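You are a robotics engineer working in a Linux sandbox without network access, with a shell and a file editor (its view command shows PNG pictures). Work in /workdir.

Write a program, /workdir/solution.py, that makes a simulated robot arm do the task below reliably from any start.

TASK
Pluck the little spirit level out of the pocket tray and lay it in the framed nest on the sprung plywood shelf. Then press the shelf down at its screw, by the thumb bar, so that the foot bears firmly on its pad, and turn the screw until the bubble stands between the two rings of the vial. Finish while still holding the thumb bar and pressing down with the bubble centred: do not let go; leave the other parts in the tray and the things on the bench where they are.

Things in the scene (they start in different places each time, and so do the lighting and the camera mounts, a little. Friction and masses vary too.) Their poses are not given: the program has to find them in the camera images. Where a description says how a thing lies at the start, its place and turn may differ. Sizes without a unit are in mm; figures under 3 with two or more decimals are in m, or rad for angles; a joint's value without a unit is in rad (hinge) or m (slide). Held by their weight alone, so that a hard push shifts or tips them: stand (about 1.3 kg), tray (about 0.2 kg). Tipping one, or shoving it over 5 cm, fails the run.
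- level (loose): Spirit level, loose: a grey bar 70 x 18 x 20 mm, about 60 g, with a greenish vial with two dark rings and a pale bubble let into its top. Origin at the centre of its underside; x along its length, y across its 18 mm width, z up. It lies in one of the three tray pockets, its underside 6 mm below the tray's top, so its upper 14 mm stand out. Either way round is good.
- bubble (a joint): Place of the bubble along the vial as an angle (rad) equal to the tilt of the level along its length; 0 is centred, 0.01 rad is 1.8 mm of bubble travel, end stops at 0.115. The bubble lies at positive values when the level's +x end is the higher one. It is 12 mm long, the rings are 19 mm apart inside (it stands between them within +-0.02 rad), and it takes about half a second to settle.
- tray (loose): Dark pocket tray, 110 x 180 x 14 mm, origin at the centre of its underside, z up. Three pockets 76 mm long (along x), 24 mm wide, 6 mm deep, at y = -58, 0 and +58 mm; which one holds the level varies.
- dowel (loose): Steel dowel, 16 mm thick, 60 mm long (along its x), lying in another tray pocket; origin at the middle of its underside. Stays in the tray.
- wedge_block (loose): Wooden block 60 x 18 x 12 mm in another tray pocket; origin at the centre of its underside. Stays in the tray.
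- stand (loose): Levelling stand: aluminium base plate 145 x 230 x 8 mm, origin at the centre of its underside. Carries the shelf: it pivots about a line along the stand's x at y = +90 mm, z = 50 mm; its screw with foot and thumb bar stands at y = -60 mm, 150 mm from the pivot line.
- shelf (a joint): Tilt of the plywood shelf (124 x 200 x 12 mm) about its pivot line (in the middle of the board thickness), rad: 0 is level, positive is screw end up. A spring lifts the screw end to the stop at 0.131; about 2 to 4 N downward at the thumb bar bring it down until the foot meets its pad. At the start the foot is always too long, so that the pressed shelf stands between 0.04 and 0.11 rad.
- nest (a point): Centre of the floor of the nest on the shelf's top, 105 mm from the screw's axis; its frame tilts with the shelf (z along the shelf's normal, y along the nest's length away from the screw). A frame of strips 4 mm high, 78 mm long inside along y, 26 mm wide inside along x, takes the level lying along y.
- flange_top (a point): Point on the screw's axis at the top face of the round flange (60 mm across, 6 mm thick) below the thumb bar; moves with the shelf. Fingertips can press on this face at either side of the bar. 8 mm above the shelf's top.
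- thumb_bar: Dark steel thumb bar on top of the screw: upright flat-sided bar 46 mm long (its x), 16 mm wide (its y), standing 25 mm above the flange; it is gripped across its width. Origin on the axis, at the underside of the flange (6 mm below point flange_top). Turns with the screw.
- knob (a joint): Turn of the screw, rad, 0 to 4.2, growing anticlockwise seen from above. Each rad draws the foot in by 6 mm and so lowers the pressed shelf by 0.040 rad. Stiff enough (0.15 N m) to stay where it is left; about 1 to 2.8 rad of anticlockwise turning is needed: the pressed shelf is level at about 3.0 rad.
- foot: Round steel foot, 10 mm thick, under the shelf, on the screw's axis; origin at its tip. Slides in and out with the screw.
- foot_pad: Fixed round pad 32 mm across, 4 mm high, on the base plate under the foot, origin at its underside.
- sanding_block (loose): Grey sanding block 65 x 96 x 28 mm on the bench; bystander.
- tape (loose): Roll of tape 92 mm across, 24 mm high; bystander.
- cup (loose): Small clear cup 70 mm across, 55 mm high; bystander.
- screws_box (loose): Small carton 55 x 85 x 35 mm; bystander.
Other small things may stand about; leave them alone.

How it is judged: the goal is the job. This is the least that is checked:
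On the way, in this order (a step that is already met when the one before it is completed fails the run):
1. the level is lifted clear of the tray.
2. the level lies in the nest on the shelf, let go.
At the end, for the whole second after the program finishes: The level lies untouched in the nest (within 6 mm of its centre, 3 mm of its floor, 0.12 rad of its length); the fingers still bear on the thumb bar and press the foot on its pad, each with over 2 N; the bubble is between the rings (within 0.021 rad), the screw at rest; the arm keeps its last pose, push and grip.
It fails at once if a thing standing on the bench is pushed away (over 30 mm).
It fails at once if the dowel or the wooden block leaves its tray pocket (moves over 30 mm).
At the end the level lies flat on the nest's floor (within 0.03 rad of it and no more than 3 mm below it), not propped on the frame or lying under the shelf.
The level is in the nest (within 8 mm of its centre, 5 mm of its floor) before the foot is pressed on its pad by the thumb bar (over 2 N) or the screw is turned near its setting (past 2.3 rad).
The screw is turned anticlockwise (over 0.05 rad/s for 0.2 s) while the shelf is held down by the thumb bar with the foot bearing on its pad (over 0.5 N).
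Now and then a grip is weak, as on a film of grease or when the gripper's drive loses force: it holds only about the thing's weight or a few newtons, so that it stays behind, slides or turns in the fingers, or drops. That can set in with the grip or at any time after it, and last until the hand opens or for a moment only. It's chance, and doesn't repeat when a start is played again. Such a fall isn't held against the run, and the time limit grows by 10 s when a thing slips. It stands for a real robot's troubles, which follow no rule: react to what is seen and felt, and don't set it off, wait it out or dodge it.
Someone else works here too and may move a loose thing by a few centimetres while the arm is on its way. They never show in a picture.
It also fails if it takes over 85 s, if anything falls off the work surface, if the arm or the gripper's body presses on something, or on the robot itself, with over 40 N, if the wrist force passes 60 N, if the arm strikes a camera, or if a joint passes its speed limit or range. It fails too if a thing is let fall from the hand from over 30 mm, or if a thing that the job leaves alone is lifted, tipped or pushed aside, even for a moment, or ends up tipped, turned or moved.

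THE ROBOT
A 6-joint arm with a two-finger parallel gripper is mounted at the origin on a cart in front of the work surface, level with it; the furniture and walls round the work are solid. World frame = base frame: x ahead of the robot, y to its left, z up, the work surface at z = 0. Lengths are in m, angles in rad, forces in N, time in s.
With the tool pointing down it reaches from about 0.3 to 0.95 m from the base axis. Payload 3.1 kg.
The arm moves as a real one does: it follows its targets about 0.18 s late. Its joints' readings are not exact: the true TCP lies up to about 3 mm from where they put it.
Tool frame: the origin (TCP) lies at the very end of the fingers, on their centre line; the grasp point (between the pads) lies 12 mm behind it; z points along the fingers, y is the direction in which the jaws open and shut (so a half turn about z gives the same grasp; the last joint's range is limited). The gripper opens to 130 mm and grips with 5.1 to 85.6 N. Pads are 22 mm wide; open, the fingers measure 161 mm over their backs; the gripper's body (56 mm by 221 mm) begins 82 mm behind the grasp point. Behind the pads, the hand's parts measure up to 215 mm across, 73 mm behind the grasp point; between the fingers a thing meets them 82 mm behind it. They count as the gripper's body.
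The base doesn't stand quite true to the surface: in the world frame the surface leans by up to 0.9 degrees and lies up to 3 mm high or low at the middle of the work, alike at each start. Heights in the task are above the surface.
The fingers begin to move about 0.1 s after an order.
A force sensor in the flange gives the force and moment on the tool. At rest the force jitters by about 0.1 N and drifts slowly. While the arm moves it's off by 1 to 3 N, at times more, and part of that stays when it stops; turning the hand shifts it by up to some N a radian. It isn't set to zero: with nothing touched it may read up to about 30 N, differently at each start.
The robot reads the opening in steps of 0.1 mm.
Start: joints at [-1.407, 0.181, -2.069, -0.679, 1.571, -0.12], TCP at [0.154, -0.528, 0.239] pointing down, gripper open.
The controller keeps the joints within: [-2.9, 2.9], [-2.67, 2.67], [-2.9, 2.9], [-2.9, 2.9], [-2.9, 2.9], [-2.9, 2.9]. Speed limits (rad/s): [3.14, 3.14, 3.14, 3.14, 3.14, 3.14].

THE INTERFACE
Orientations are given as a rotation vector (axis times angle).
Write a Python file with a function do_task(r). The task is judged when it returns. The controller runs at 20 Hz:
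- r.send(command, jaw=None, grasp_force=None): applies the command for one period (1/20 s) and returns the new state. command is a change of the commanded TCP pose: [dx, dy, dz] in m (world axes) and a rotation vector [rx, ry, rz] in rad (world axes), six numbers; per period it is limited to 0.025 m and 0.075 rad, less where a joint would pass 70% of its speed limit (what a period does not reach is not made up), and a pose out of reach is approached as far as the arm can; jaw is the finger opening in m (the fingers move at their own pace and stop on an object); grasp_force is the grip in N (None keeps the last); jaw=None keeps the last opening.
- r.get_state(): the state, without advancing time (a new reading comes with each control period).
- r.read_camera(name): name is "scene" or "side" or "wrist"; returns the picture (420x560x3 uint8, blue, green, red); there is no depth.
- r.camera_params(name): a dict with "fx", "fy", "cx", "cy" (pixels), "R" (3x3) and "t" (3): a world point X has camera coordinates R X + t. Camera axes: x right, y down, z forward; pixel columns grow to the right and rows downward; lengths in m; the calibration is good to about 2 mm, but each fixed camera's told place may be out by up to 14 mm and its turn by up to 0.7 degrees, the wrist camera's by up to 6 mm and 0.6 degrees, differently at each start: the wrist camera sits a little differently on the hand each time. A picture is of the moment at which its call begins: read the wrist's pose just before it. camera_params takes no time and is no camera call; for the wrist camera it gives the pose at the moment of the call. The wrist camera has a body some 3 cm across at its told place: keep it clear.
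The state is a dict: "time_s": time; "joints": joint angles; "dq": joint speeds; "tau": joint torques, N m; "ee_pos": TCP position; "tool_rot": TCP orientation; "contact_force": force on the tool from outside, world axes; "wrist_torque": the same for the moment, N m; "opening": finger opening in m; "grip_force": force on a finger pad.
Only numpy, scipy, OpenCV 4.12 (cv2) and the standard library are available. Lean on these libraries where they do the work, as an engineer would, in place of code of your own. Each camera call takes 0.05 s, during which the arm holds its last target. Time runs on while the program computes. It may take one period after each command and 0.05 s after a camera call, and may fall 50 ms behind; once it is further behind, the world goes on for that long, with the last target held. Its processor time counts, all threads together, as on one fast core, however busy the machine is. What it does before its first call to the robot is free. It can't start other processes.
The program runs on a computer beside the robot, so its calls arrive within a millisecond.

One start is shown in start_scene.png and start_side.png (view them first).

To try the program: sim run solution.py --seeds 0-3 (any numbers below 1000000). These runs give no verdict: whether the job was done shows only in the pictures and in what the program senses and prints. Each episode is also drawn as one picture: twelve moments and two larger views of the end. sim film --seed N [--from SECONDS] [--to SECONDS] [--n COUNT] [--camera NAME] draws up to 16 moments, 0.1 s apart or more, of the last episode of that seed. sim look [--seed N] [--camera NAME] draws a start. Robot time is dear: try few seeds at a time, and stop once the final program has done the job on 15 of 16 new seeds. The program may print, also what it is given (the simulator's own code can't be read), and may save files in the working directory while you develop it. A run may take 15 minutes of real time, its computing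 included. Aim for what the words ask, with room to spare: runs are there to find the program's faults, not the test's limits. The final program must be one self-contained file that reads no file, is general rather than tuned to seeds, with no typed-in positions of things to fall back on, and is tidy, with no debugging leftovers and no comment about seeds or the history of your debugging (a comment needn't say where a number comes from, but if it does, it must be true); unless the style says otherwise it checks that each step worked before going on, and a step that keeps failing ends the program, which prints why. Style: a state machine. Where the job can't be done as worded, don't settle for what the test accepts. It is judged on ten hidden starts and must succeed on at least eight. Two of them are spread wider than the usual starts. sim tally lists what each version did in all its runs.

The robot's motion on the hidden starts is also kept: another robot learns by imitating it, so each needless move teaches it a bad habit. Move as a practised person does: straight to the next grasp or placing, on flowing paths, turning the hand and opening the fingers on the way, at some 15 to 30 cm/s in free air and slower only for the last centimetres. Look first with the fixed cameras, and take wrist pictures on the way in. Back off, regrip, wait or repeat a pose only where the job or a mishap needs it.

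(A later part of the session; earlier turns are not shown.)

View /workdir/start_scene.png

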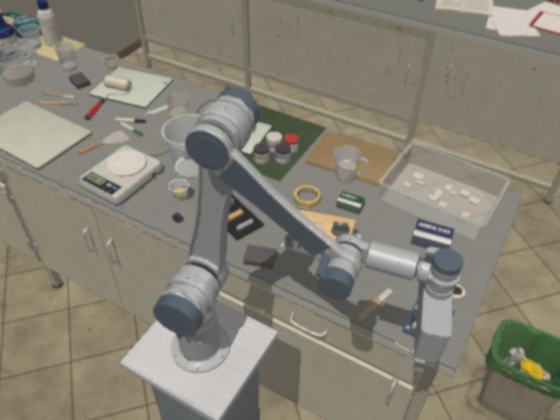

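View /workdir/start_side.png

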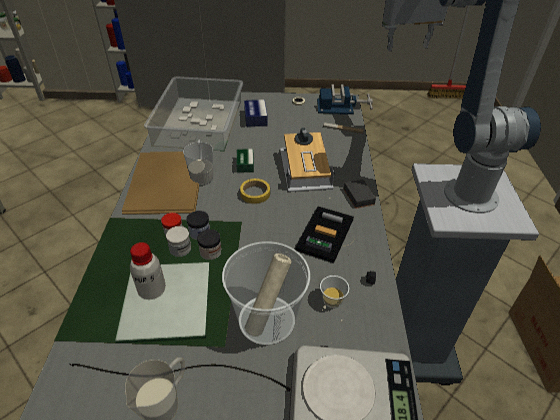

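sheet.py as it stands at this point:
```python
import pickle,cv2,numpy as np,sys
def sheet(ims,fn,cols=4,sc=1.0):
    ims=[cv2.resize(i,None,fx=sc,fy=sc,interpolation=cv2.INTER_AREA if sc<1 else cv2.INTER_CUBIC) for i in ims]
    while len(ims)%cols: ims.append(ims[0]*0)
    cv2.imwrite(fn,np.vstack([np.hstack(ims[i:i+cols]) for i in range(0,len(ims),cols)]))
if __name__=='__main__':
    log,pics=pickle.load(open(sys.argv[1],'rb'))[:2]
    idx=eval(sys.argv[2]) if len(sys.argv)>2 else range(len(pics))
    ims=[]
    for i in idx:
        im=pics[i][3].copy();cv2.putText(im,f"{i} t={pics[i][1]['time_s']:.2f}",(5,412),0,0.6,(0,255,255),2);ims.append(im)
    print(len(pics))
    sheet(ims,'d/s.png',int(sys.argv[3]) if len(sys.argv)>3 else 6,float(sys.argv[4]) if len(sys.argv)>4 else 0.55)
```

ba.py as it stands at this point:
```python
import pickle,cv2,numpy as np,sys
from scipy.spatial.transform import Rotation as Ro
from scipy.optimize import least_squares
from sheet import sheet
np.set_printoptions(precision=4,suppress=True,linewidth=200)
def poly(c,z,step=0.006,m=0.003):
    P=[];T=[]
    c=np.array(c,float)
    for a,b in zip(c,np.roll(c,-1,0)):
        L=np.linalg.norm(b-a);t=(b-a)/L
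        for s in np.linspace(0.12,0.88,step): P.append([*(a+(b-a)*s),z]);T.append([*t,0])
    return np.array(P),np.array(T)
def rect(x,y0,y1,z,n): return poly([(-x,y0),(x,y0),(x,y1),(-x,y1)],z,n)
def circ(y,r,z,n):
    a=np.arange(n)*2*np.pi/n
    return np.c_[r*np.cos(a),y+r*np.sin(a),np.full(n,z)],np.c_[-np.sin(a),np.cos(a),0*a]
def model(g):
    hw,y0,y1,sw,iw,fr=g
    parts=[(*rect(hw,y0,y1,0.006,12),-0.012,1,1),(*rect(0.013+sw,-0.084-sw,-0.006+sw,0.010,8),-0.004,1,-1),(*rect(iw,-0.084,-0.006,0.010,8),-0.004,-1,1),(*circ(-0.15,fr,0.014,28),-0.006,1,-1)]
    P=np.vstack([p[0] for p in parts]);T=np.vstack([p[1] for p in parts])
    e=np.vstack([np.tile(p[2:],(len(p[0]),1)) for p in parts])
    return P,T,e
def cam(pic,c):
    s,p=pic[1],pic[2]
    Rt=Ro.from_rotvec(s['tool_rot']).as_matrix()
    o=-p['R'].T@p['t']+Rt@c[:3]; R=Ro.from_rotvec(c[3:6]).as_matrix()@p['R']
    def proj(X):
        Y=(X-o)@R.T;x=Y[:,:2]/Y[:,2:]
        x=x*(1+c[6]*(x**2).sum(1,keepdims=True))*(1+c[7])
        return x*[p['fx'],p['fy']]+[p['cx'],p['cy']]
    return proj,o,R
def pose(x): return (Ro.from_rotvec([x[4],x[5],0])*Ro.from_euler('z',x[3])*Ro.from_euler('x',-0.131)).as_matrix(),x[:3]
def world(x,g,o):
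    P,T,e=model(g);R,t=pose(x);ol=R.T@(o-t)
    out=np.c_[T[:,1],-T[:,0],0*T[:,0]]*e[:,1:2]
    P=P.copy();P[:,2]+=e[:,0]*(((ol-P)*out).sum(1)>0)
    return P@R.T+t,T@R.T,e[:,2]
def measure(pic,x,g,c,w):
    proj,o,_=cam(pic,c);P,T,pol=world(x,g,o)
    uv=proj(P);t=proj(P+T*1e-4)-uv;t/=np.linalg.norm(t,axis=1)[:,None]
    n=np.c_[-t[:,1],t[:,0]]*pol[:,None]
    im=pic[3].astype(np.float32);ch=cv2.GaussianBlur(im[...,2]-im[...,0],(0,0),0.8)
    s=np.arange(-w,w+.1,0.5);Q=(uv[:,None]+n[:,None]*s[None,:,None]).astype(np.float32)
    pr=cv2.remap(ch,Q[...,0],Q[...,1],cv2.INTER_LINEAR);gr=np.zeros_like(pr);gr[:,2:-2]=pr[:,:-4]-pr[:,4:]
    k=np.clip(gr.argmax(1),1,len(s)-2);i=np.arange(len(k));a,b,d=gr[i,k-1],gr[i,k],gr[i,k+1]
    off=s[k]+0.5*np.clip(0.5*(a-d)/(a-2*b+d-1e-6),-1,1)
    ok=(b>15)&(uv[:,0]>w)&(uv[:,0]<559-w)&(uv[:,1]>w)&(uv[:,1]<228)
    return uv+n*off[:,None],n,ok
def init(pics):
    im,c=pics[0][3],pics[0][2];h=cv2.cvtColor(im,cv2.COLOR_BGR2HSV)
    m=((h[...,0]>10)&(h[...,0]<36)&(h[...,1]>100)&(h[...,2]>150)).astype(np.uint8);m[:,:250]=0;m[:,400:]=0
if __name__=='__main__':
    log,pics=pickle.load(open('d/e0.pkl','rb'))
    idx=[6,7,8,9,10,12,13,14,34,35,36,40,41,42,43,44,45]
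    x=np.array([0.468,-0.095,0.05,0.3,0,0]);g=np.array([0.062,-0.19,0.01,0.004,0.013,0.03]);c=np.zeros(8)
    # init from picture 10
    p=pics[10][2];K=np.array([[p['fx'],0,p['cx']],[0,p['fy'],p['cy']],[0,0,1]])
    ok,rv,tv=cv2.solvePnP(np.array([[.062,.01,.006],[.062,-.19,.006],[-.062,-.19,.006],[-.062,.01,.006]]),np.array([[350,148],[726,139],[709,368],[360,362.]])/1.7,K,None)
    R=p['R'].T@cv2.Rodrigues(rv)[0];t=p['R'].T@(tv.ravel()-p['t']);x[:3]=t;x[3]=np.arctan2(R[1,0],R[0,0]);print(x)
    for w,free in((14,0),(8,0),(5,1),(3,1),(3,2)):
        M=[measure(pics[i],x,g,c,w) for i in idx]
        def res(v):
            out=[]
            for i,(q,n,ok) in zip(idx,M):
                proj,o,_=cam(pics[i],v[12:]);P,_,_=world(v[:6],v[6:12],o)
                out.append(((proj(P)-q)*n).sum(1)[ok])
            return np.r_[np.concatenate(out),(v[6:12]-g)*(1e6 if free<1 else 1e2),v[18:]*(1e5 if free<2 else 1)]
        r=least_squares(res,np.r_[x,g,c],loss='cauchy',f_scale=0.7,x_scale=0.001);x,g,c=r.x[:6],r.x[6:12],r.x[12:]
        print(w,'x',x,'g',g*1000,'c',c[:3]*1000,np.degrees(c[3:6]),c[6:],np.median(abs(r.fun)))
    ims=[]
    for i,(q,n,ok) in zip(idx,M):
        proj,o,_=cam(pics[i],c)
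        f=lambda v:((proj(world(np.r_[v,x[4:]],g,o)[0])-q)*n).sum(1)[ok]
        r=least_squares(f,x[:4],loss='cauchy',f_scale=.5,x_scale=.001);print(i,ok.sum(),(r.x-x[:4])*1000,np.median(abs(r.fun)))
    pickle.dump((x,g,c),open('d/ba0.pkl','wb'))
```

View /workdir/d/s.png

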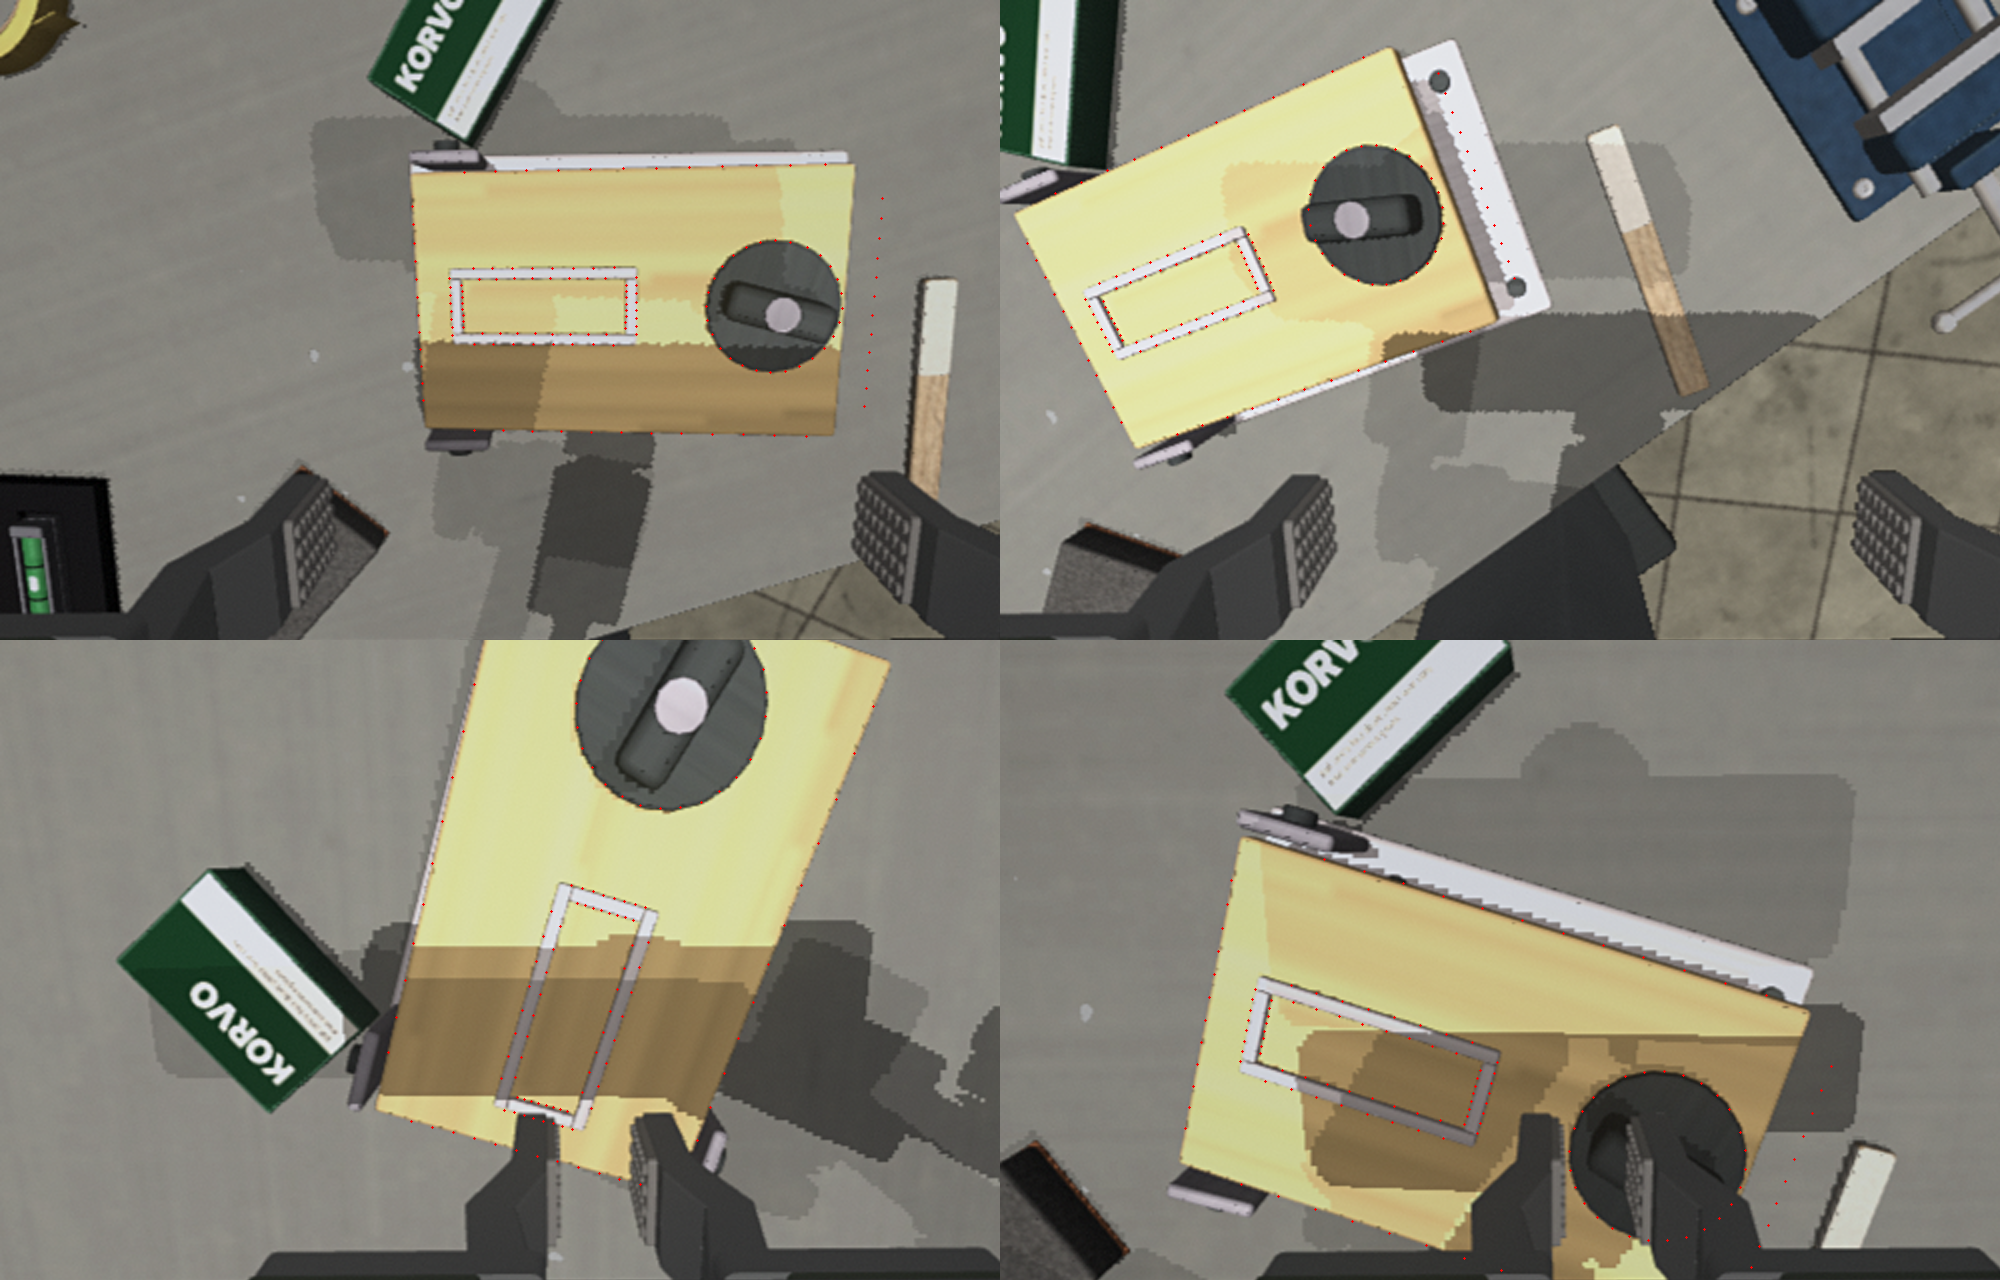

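```bash
cd /workdir; sed -i 's/g=np.array(\[0.062,-0.19,0.01,0.004,0.013,0.03\])/g=np.array([0.062,-0.185,0.015,0.005,0.013,0.03])/; s/((14,0),(8,0),(5,1),(3,1),(3,2))/((14,0),(8,0),(5,1),(3,1),(3,1))/; s/v\[18:\]\*/v[14:15]*1e4,v[18:]*/' ba.py; python3 ba.py | head -6; cat > fing.py <<'E'
from ba import *
log,pics=pickle.load(open('d/e0.pkl','rb'));x,g,c=pickle.load(open('d/ba0.pkl','rb'))
def tproj(pic,c):
    proj,o,R=cam(pic,c);s=pic[1];Rt=Ro.from_rotvec(s['tool_rot']).as_matrix()
    return lambda P:proj(P@Rt.T+s['ee_pos'])
obs={1:[(10,-1,147.5,236.3),(10,1,447,236.2),(33,-1,258.7,236.7)],2:[(10,-1,125.5,260),(10,1,473.7,258.7),(33,-1,256.5,259.3)],3:[(10,-1,83.7,282),(33,-1,233,281.7)]}
V=[]
for k,ob in obs.items():
    f=lambda v:np.concatenate([tproj(pics[i],c)(np.array([[v[0],sg*(v[1]+pics[i][1]['opening']/2),v[2]]]))[0]-[u-.4,w-.4] for i,sg,u,w in ob])
    r=least_squares(f,[.01,.01,0]);print(k,r.x*1000,r.fun);V.append(r.x)
groups=[[4,5,6,7,8,9,10,11],[13,14,15,16,17],[20,21,22,23,24],[27,28,29,30,31,32,33,34,35,36]]
comp=[np.mean([cv2.cvtColor(pics[i][3],6) for i in gp],0).astype(np.float32) for gp in groups]
sheet([k.astype(np.uint8) for k in comp],'d/s.png',2,1.6)
def hm(v,op):
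    V1=np.array([v[0],v[1],0]);V0=V1-[0,0.005,0];V2=v[2:5];V3=v[5:8];P=[];T=[]
    for sg in(-1,1):
        for a,b,n in((V0,V1,4),(V1,V2,8),(V2,V3,8)):
            a,b=[(q+[0,op/2,0])*[1,sg,1] for q in(a,b)]
            for s in np.linspace(.2,.8,n):P.append(a+(b-a)*s);T.append((b-a)*sg)
    if op>.1:
      for y in np.linspace(-.03,.02,12):P.append([v[8],y,-.094]);T.append([0,1,0])
    return np.array(P),np.array(T)
v=np.r_[V[0][:2],V[1],V[2],0.028,0]
for w in(8,4,2,2):
    M=[]
    cc=c.copy();cc[2]=v[9]
    for gp,im in zip(groups,comp):
        pic=pics[gp[-1]];pj=tproj(pic,cc);P,T=hm(v,pic[1]['opening']);uv=pj(P);t=pj(P+T*1e-3)-uv;t/=np.linalg.norm(t,axis=1)[:,None];n=np.c_[-t[:,1],t[:,0]]
        s=np.arange(-w,w+.1,0.5);Q=(uv[:,None]+n[:,None]*s[None,:,None]).astype(np.float32)
        pr=cv2.remap(cv2.GaussianBlur(im,(0,0),.8),Q[...,0],Q[...,1],1);gr=np.zeros_like(pr);gr[:,2:-2]=pr[:,:-4]-pr[:,4:]
        k=np.clip(gr.argmax(1),1,len(s)-2);i=np.arange(len(k));a,b,d=gr[i,k-1],gr[i,k],gr[i,k+1]
        off=s[k]+0.5*np.clip(0.5*(a-d)/(a-2*b+d-1e-6),-1,1);M.append((uv+n*off[:,None],n,b>8))
    def res(v):
        cc=c.copy();cc[2]=v[9];cc[1]=c[1]+v[10]
        return np.r_[np.concatenate([((tproj(pics[gp[-1]],cc)(hm(v,pics[gp[-1]][1]['opening'])[0])-q)*n).sum(1)[ok] for gp,(q,n,ok) in zip(groups,M)]),(v[2:8]-np.r_[V[1],V[2]])*300]
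    r=least_squares(res,np.r_[v[:10],0],loss='cauchy',f_scale=.5,x_scale=.001);v=r.x;print(v*1000,np.median(abs(r.fun)),len(r.fun))
E
python3 fing.py
```

View /workdir/d/s.png

```text
[ 0.5118 -0.1248  0.0355 -0.2879  0.      0.    ]
14 x [ 0.5098 -0.1307  0.0423 -0.2992  0.0541 -0.0072] g [  62.     -185.       15.        4.9999   13.       29.9999] c [-0.4191  2.8714 -0.001 ] [ 0.1143  0.3711 -0.4957] [0. 0.] 0.4396729755513097
8 x [ 0.5098 -0.1309  0.0425 -0.2993  0.0453 -0.0119] g [  61.9999 -184.9999   15.        4.9998   13.0001   29.9998] c [-0.5729  2.6185 -0.0011] [ 0.1034  0.3115 -0.5215] [0. 0.] 0.39351757792295394
5 x [ 0.5102 -0.131   0.0416 -0.2965  0.0145 -0.0039] g [  61.3633 -182.3375   15.8415    4.6733   13.1713   29.2014] c [-2.9639  2.2289  0.    ] [-0.3364  0.3362 -0.4856] [0. 0.] 0.21237391524924404
3 x [ 0.5102 -0.1311  0.0416 -0.2964  0.0123 -0.0042] g [  61.3284 -182.2368   15.8777    4.667    13.1723   29.1907] c [-3.0892  2.1681  0.0002] [-0.3616  0.3289 -0.4904] [0. 0.] 0.23339808722414207
3 x [ 0.5102 -0.1311  0.0416 -0.2965  0.0126 -0.0042] g [  61.3312 -182.2458   15.874     4.6657   13.1738   29.1946] c [-3.084   2.1662  0.0001] [-0.3604  0.3285 -0.4905] [0. 0.] 0.22931176976129147
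1 [10.103   9.4853  5.9011] [-1.0711  1.2437 -0.8187 -1.1335  0.2636 -0.091 ]
2 [  9.656    9.3135 -22.4263] [ 0.0342  0.604   0.0152 -0.8605 -0.0051  0.2599]
3 [  9.8287  17.0809 -43.6285] [ 0.0032  0.4223 -0.0032 -0.4214]
[  9.7814  10.4352   9.9442  10.2017 -29.6263  10.2923  14.8688 -44.002  -74.3731  -6.2819  -0.6173] 0.13431599247332465 126
[  9.9506  10.2613   9.9776  10.1986 -29.3522  10.8434  14.4291 -43.8784 -84.4233  -5.7508  -0.5657] 0.12302971500657436 124
[   9.9537   10.2831    9.8851   10.2595  -29.2889   11.1954   13.9469  -43.8246 -105.4267   -5.8044   -0.4359] 0.1030103720913712 123
[   9.9459   10.3057    9.7939   10.3181  -29.1444   11.4338   13.6266  -43.7594 -111.6088   -5.7842   -0.4375] 0.08780653941890926 121
```

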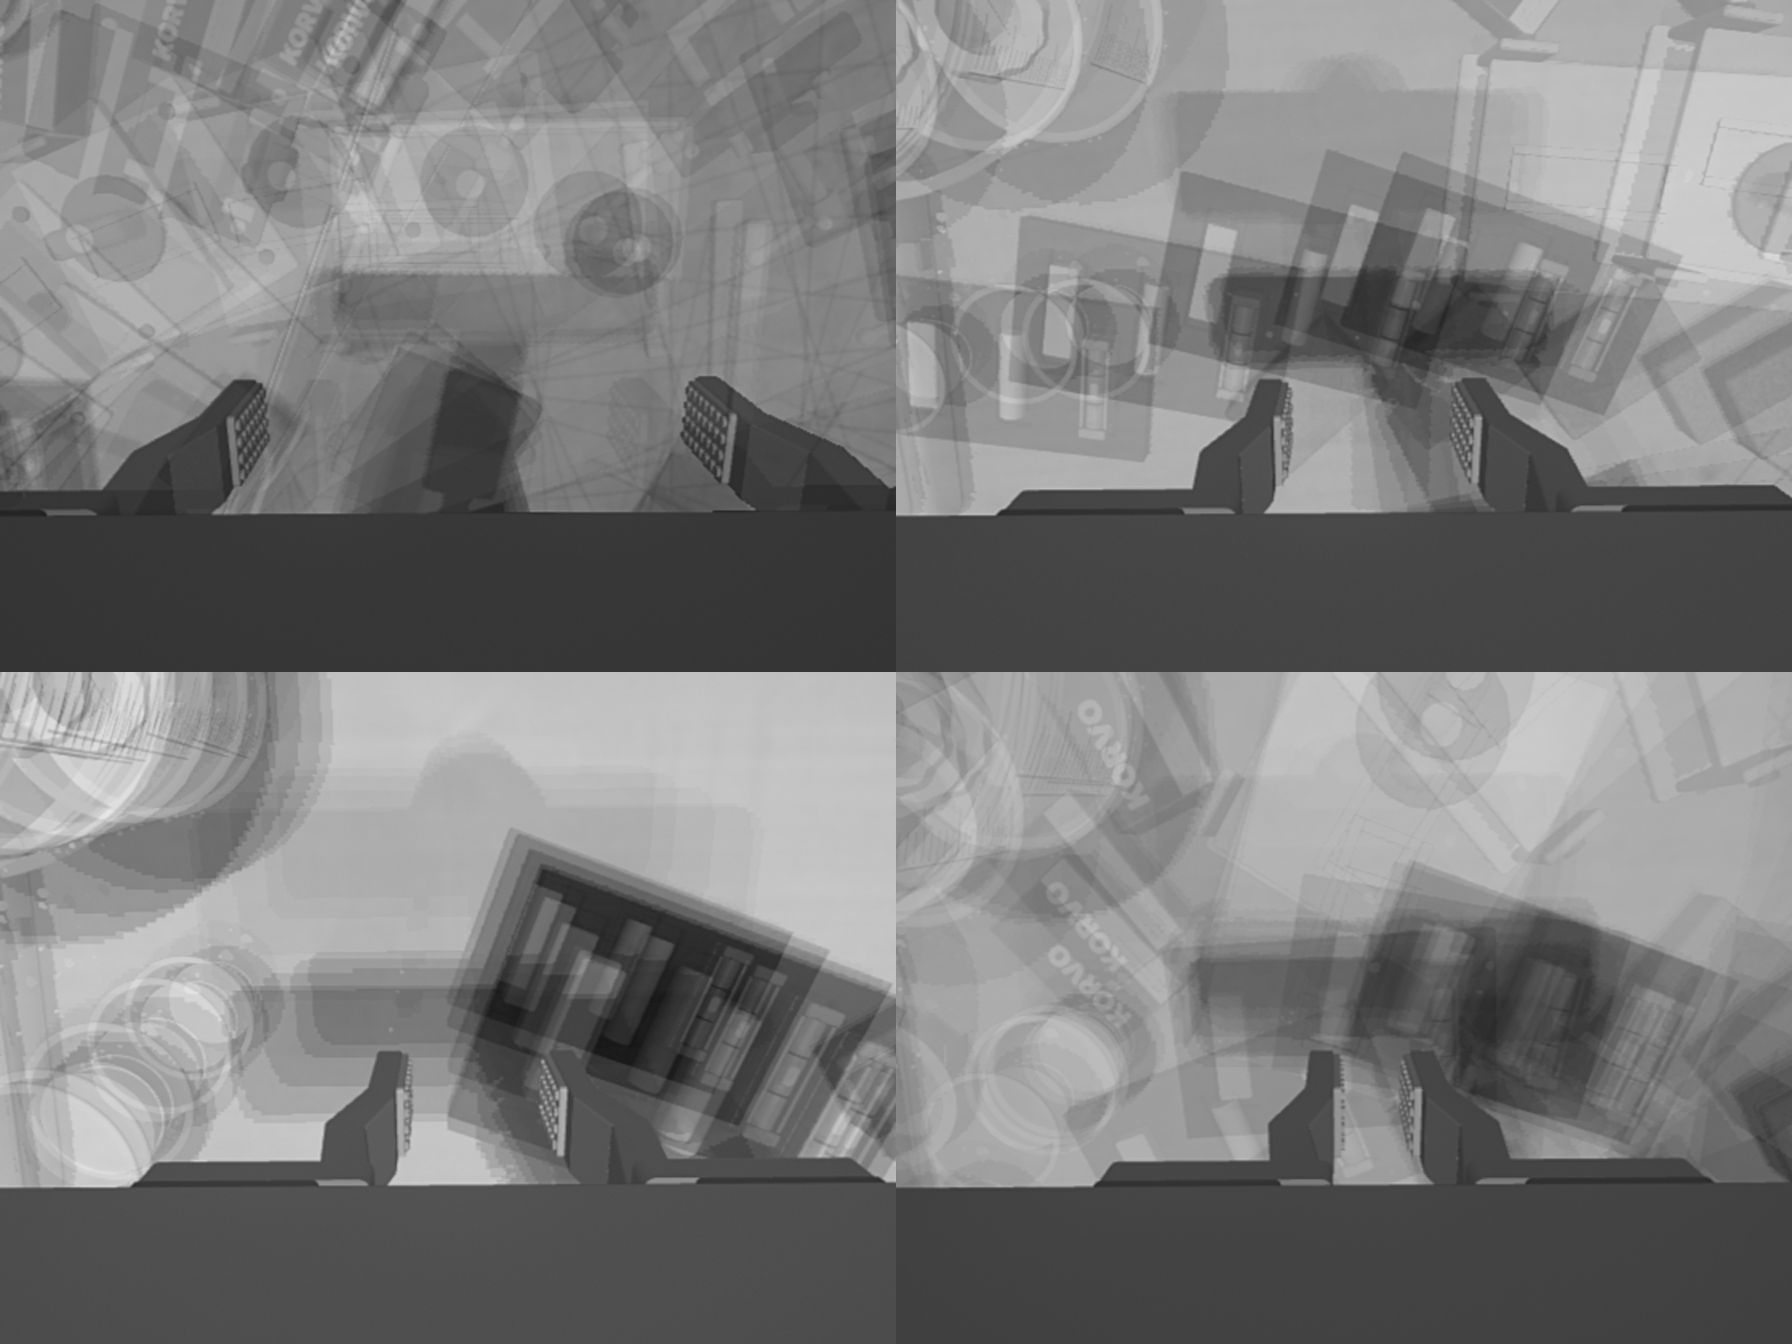

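```bash
cd /workdir; sed -i 's/np.r_\[V\[1\],V\[2\]\])\*300/np.r_[V[1],V[2]]+np.array([0,0,1,0,0,1])*0.006)*300/; s/v=np.r_\[V\[0\]\[:2\],V\[1\],V\[2\],0.028,0\]/v=np.r_[V[0][:2],V[1]-[0,0,.006],V[2]-[0,0,.006],0.028,-.006]/; s/if op>.1:/if 0:/' fing.py; python3 fing.py | tail -2
rm pics/look*; for s in $(seq 8 31); do sim look --seed $s --camera side; done >/dev/null; python3 -c "
import cv2,numpy as np,glob,pickle
from sheet import sheet
fs=sorted(glob.glob('pics/look*'),key=lambda f:int(f.split('_')[1][:-4]));print(fs[0],len(fs))
for k,f in enumerate(fs): cv2.imwrite(f'd/side{k+8}.png',cv2.imread(f))
sheet([cv2.imread(f)[100:350,200:410] for f in fs],'d/m1.png',6,1.5)
log,pics=pickle.load(open('d/e0.pkl','rb'))
sheet([pics[i][3] for i in (16,27,19,18)],'d/s.png',2,1.7)
"
```

View /workdir/d/m1.png

View /workdir/d/s.png

```text
[  9.8867  10.3118   9.7225  10.3339 -29.0174  10.8052  16.5319 -49.8124  25.1231  -5.9671  -0.4446] 0.09744303515288266 125
[  9.8505  10.3498   9.6605  10.3811 -29.016   10.9142  16.364  -49.8331  26.7439  -6.0627  -0.4472] 0.09282603130548925 124
pics/look_13.png 24
```

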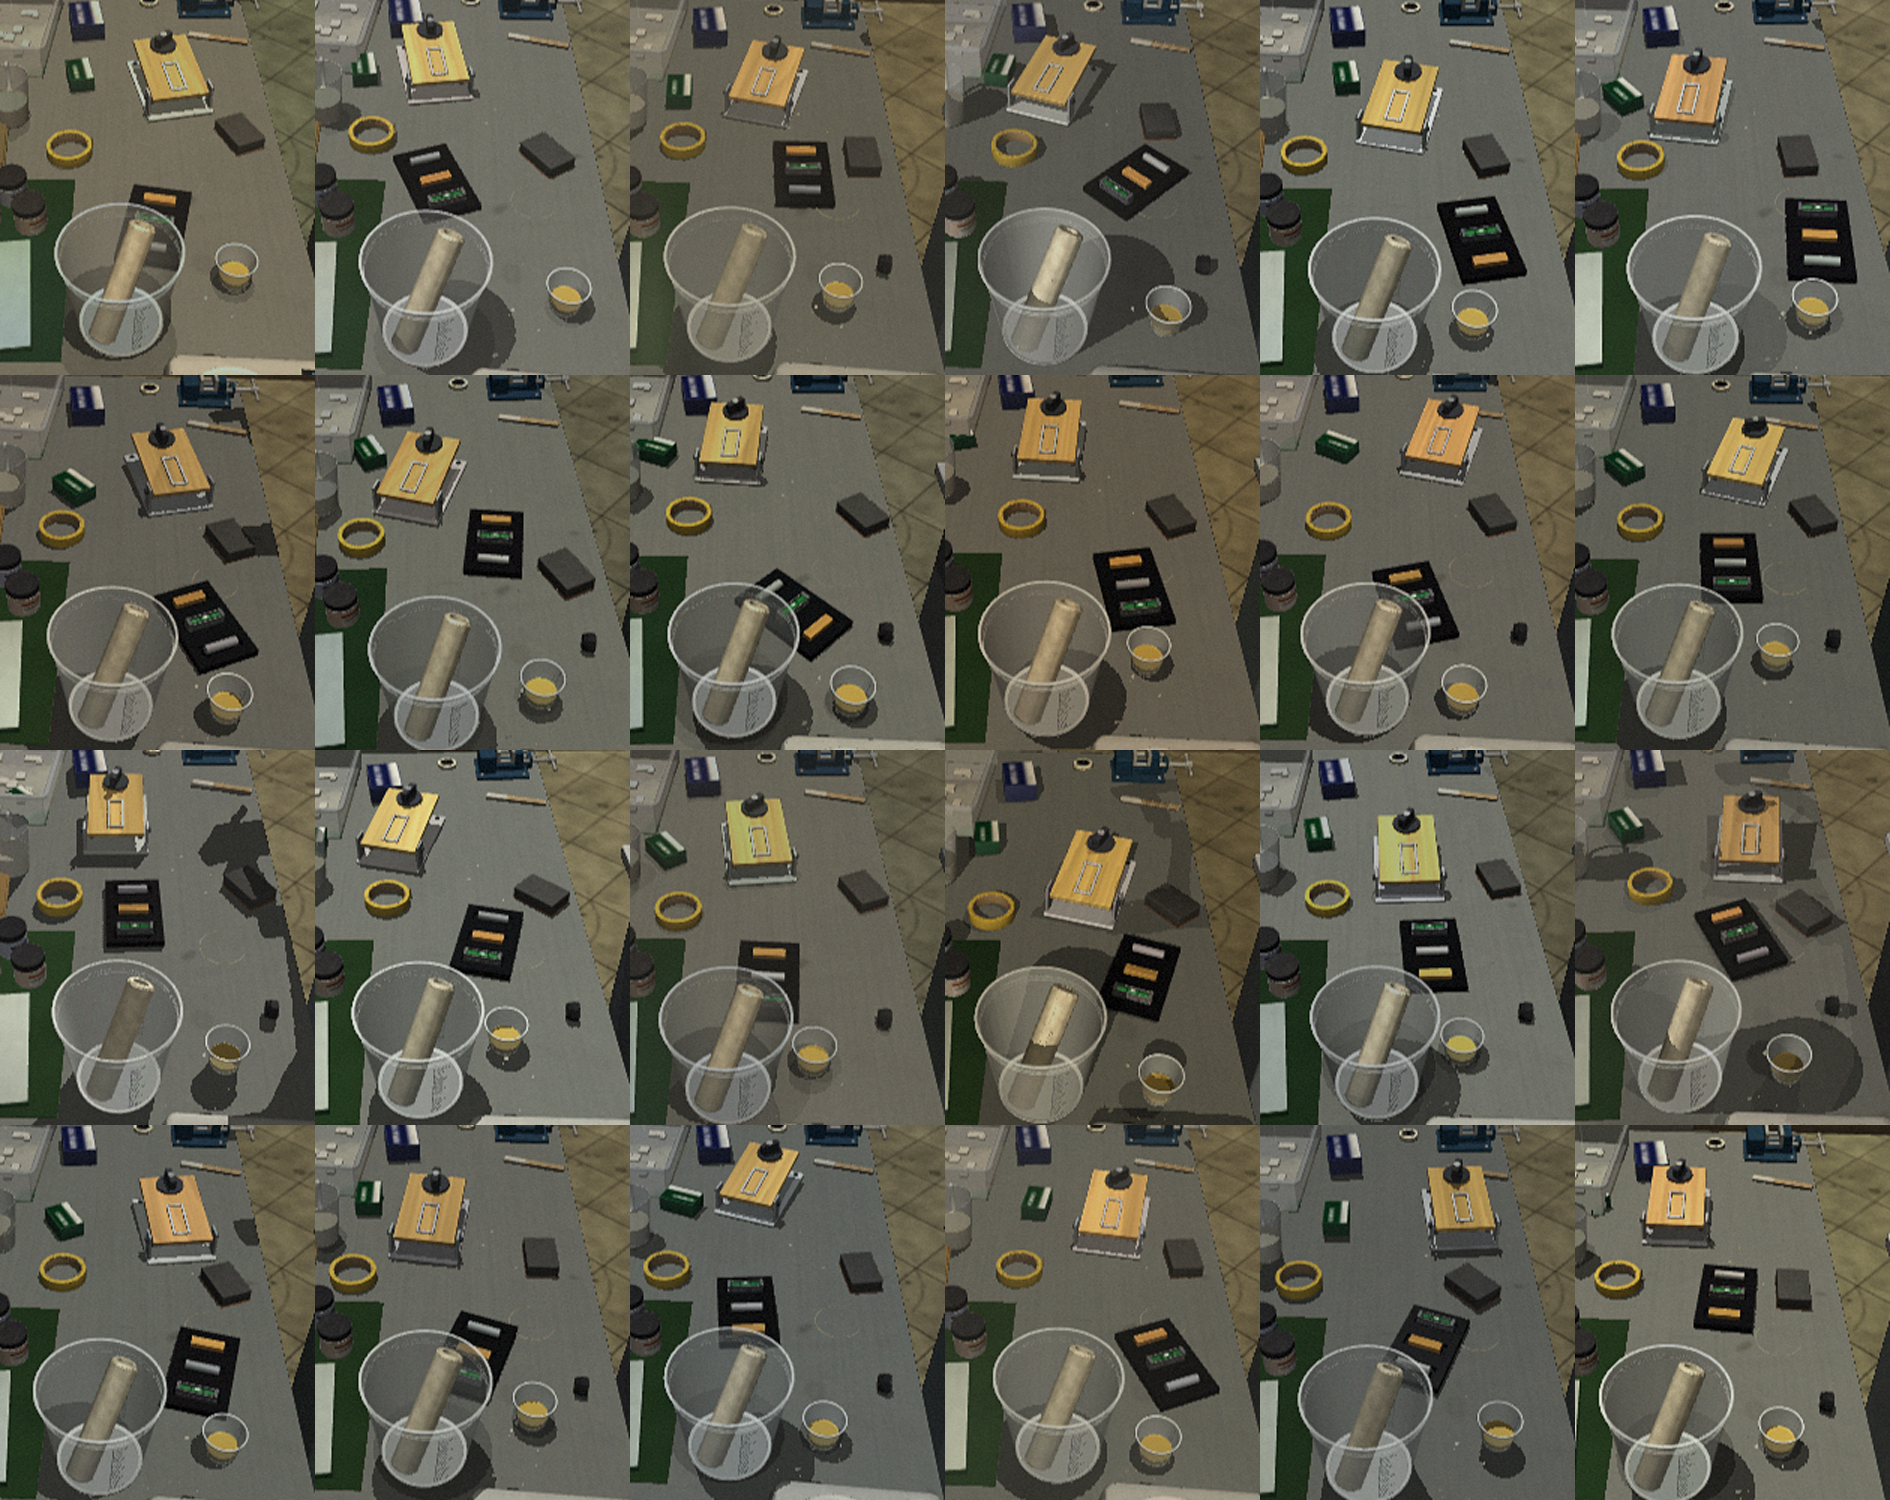

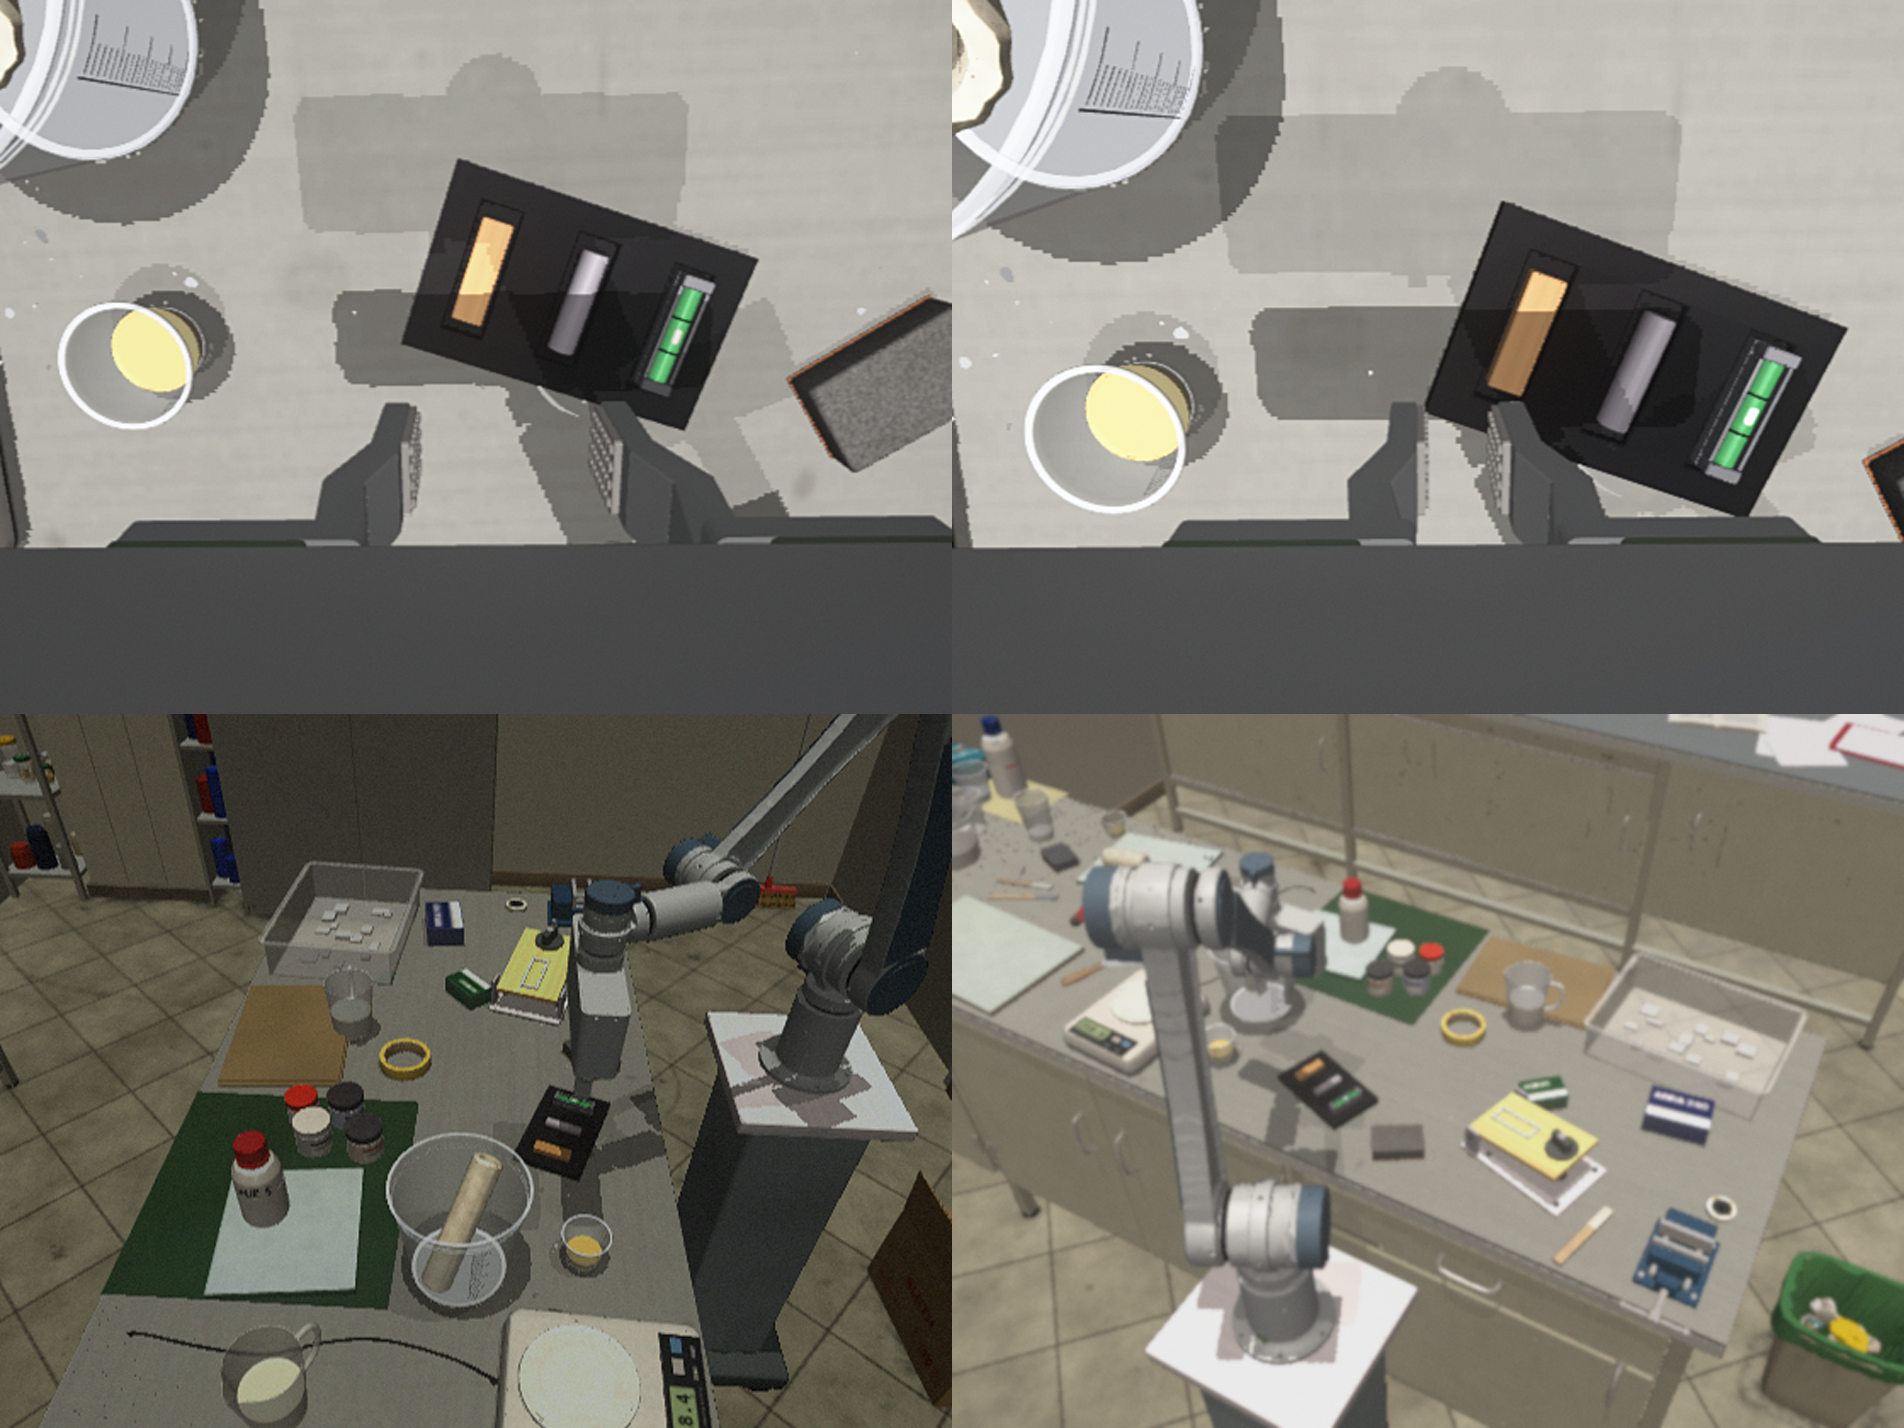

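```bash
cd /workdir; cat > lev.py <<'E'
from ba import *
log,pics=pickle.load(open('d/e0.pkl','rb'));x,g,c=pickle.load(open('d/ba0.pkl','rb'));c[2]=-0.006
def meas(ch,proj,P,T,w,th):
    uv=proj(P);t=proj(P+T*1e-4)-uv;t/=np.linalg.norm(t,axis=1)[:,None];n=np.c_[-t[:,1],t[:,0]]
    s=np.arange(-w,w+.1,0.5);Q=(uv[:,None]+n[:,None]*s[None,:,None]).astype(np.float32)
    pr=cv2.remap(cv2.GaussianBlur(ch,(0,0),.8),Q[...,0],Q[...,1],1);gr=np.zeros_like(pr);gr[:,2:-2]=pr[:,:-4]-pr[:,4:]
    k=np.clip(gr.argmax(1),1,len(s)-2);i=np.arange(len(k));a,b,d=gr[i,k-1],gr[i,k],gr[i,k+1]
    off=s[k]+0.5*np.clip(0.5*(a-d)/(a-2*b+d-1e-6),-1,1)
    return uv+n*off[:,None],n,(b>th)&(uv[:,0]>w)&(uv[:,0]<559-w)&(uv[:,1]<300)
def back(pic,u,v,z):
    proj,o,R=cam(pic,c);p=pic[2];d=R.T@[(u-p['cx'])/p['fx'],(v-p['cy'])/p['fy'],1];return o+d*(z-o[2])/d[2]
def run(name,idx,mod,v,chan,th):
    for w in(10,6,3,3):
        M=[meas(chan(pics[i][3].astype(np.float32)),cam(pics[i],c)[0],*mod(v,cam(pics[i],c)[1]),w,th) for i in idx]
        one=lambda v,i,m:((cam(pics[i],c)[0](mod(v,cam(pics[i],c)[1])[0])-m[0])*m[1]).sum(1)[m[2]]
        r=least_squares(lambda v:np.concatenate([one(v,i,m) for i,m in zip(idx,M)]),v,loss='cauchy',f_scale=.5,x_scale=.001);v=r.x
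    print(name,v*1000,np.median(abs(r.fun)))
    for i,m in zip(idx,M):
        r=least_squares(lambda u:one(np.r_[u,v[4:]],i,m),v[:4],loss='soft_l1',f_scale=.5,x_scale=.001);print(i,m[2].sum(),(r.x-v[:4])*1000)
    return v
def tray(v,o):
    R=Ro.from_euler('z',v[3]).as_matrix();P,T=rect(v[4],-v[5],v[5],0,10);ol=R.T@(o-v[:3])
    P[:,2]-=0.014*(((ol-P)*np.c_[T[:,1],-T[:,0],0*T[:,0]]).sum(1)>0);return P@R.T+v[:3],T@R.T
def lev(v,o):
    R=Ro.from_euler('z',v[3]).as_matrix();s=np.linspace(-.024,.024,9);e=np.linspace(-.0015,.0015,3)
    P=np.vstack([np.c_[s,0*s-v[5],0*s+v[6]],np.c_[s,0*s+v[5],0*s+v[6]],np.c_[0*e+v[4],e,0*e],np.c_[0*e-v[4],e,0*e]]);T=np.array([[1,0,0]]*9+[[-1,0,0]]*9+[[0,1,0]]*3+[[0,-1,0]]*3)
    return P@R.T+v[:3],T@R.T
idx=[13,14,15,16,20,21,22,26,27,28,30,31]
p=back(pics[16],582/1.7,298/1.7,0.012)
t=run('tray',idx,tray,np.r_[p,-0.33,.055,.09],lambda f:-f.mean(2),25)
p=back(pics[16],676/1.7,336/1.7,0.026)
l=run('lev',[12]+idx[:-1],lev,np.r_[p,-0.33,.028,.005,-.003],lambda f:f[...,1]-(f[...,0]+f[...,2])/2,15)
print(Ro.from_euler('z',-t[3]).apply(l[:3]-t[:3])*1000)
# cap
R,t0=pose(x);t0=t0+[0,0,.006]
def cap(v,o):
    P,T=circ(0,v[4],0,16);return (P+v[:3]+[v[3]*1e-6,-.15,0])@R.T+t0,T@R.T
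run('cap',[6,7,8,9,10,12,36,40,41,42,43],cap,np.array([0,0,.04,0,.0075]),lambda f:f.mean(2),25)
# bar rectified
ims=[]
for i in [6,7,8,9,10,12,36,39,40,41,42,43]:
    a=np.linspace(-.035,.035,141);X,Y=np.meshgrid(a,-a);P=np.c_[X.ravel(),Y.ravel()-.15,0*X.ravel()+.039]@R.T+t0
    uv=cam(pics[i],c)[0](P).reshape(141,141,2).astype(np.float32);ims.append(cv2.convertScaleAbs(cv2.remap(pics[i][3],uv[...,0],uv[...,1],1),alpha=2))
sheet(ims,'d/s.png',6,2)
# lag
tt=np.array([s['time_s'] for s,_,_ in log]);y=np.array([s['ee_pos'] for s,_,_ in log]);q=np.array([q for _,q,_ in log])
from scipy import signal
T=np.arange(0,16,.005);u=q[np.clip(np.searchsorted(tt-.05,T+1e-6)-1,0,None)]
def sim(v):
    z=np.stack([signal.lsim(([1],[v[1]*v[2],v[1]+v[2],1]),u[:,k]-u[0,k],T)[1]+u[0,k] for k in range(3)],1)
    e=np.stack([np.interp(tt-v[0],T,z[:,k]) for k in range(3)],1)-y;return (e-e.mean(0))
r=least_squares(lambda v:sim(v).ravel(),[.05,.08,.04]);print(r.x,sim(r.x).std(0)*1000)
E
python3 lev.py
```

View /workdir/d/s.png

```text
tray [ 453.4647  204.4763   13.6658 -352.3461   54.9198   89.6908] 0.15195111934495312
13 30 [-0.506  -0.3268  0.4199  3.007 ]
14 37 [ 0.2403 -0.2221  1.5174  1.0429]
15 40 [ 0.2388 -0.1013  0.7597 -0.1274]
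16 38 [ 0.1061 -0.0649  0.0091 -0.3688]
20 40 [0.1913 0.0212 0.0506 0.0905]
21 38 [ 0.0052 -0.0707 -0.2071 -0.1732]
22 33 [-0.2315 -0.1053 -0.2737 -0.6504]
26 30 [-0.2724 -0.1802 -0.4317 -0.6109]
27 37 [-0.0566 -0.0916 -0.3649 -1.2861]
28 38 [ 0.0652 -0.0767 -0.3696 -0.481 ]
30 36 [ 0.1295 -0.0861 -0.0113 -0.3042]
31 34 [ 0.0677 -0.0195  0.578   0.6375]
lev [ 433.6928  150.0726   27.6448 -353.811    27.8801    5.4692   -3.9156] 0.17441277723252435
12 24 [-0.2627  0.8067 -0.7192 -4.0029]
13 24 [ 0.2702 -0.8124  1.143  -0.1355]
14 24 [ 0.8618 -1.1375  3.6379  2.2041]
15 24 [1.1194 0.2534 4.0987 0.7208]
16 24 [ 0.2641  0.2721  0.537  -0.4241]
20 24 [ 0.1324  0.1389  0.125  -0.7867]
21 24 [-0.0702 -0.0152 -0.0527  0.7898]
22 24 [-0.5517 -0.6767 -1.0241  0.3222]
26 24 [-0.718  -0.9377 -1.3872 -0.5926]
27 24 [-0.3211 -0.3681 -0.7353  0.2746]
28 24 [ 0.0046 -0.0426 -0.2461 -0.4972]
30 24 [0.4718 0.277  0.7544 1.7602]
[  0.2175 -57.8848  13.9789]
cap [   0.0179    0.3493   39.6964 -119.0642    7.0941] 0.13120892803968526
6 16 [ -0.9645  -3.0185   4.3659 478.3494]
7 16 [  -0.1975   -0.7287    1.8987 -480.4855]
8 16 [  0.0062  -0.1212  -0.257  274.456 ]
9 16 [  0.0046  -0.2014  -0.9965 714.321 ]
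10 16 [  0.1551  -0.0306   0.1835 -39.0982]
12 16 [  -0.0886   -0.3623   -0.5848 -792.8773]
36 16 [ -0.0703   0.1079  -0.001  480.5896]
40 16 [  -0.2049    0.0387   -0.436  -980.5207]
41 16 [  -0.3384   -0.0101   -0.9441 -470.1562]
42 16 [  0.1265   0.0435   0.0884 219.6379]
43 16 [  0.1013  -0.0848  -0.2584 453.9857]
[0.0838 0.0499 0.0648] [0.797  0.6877 0.5961]
```

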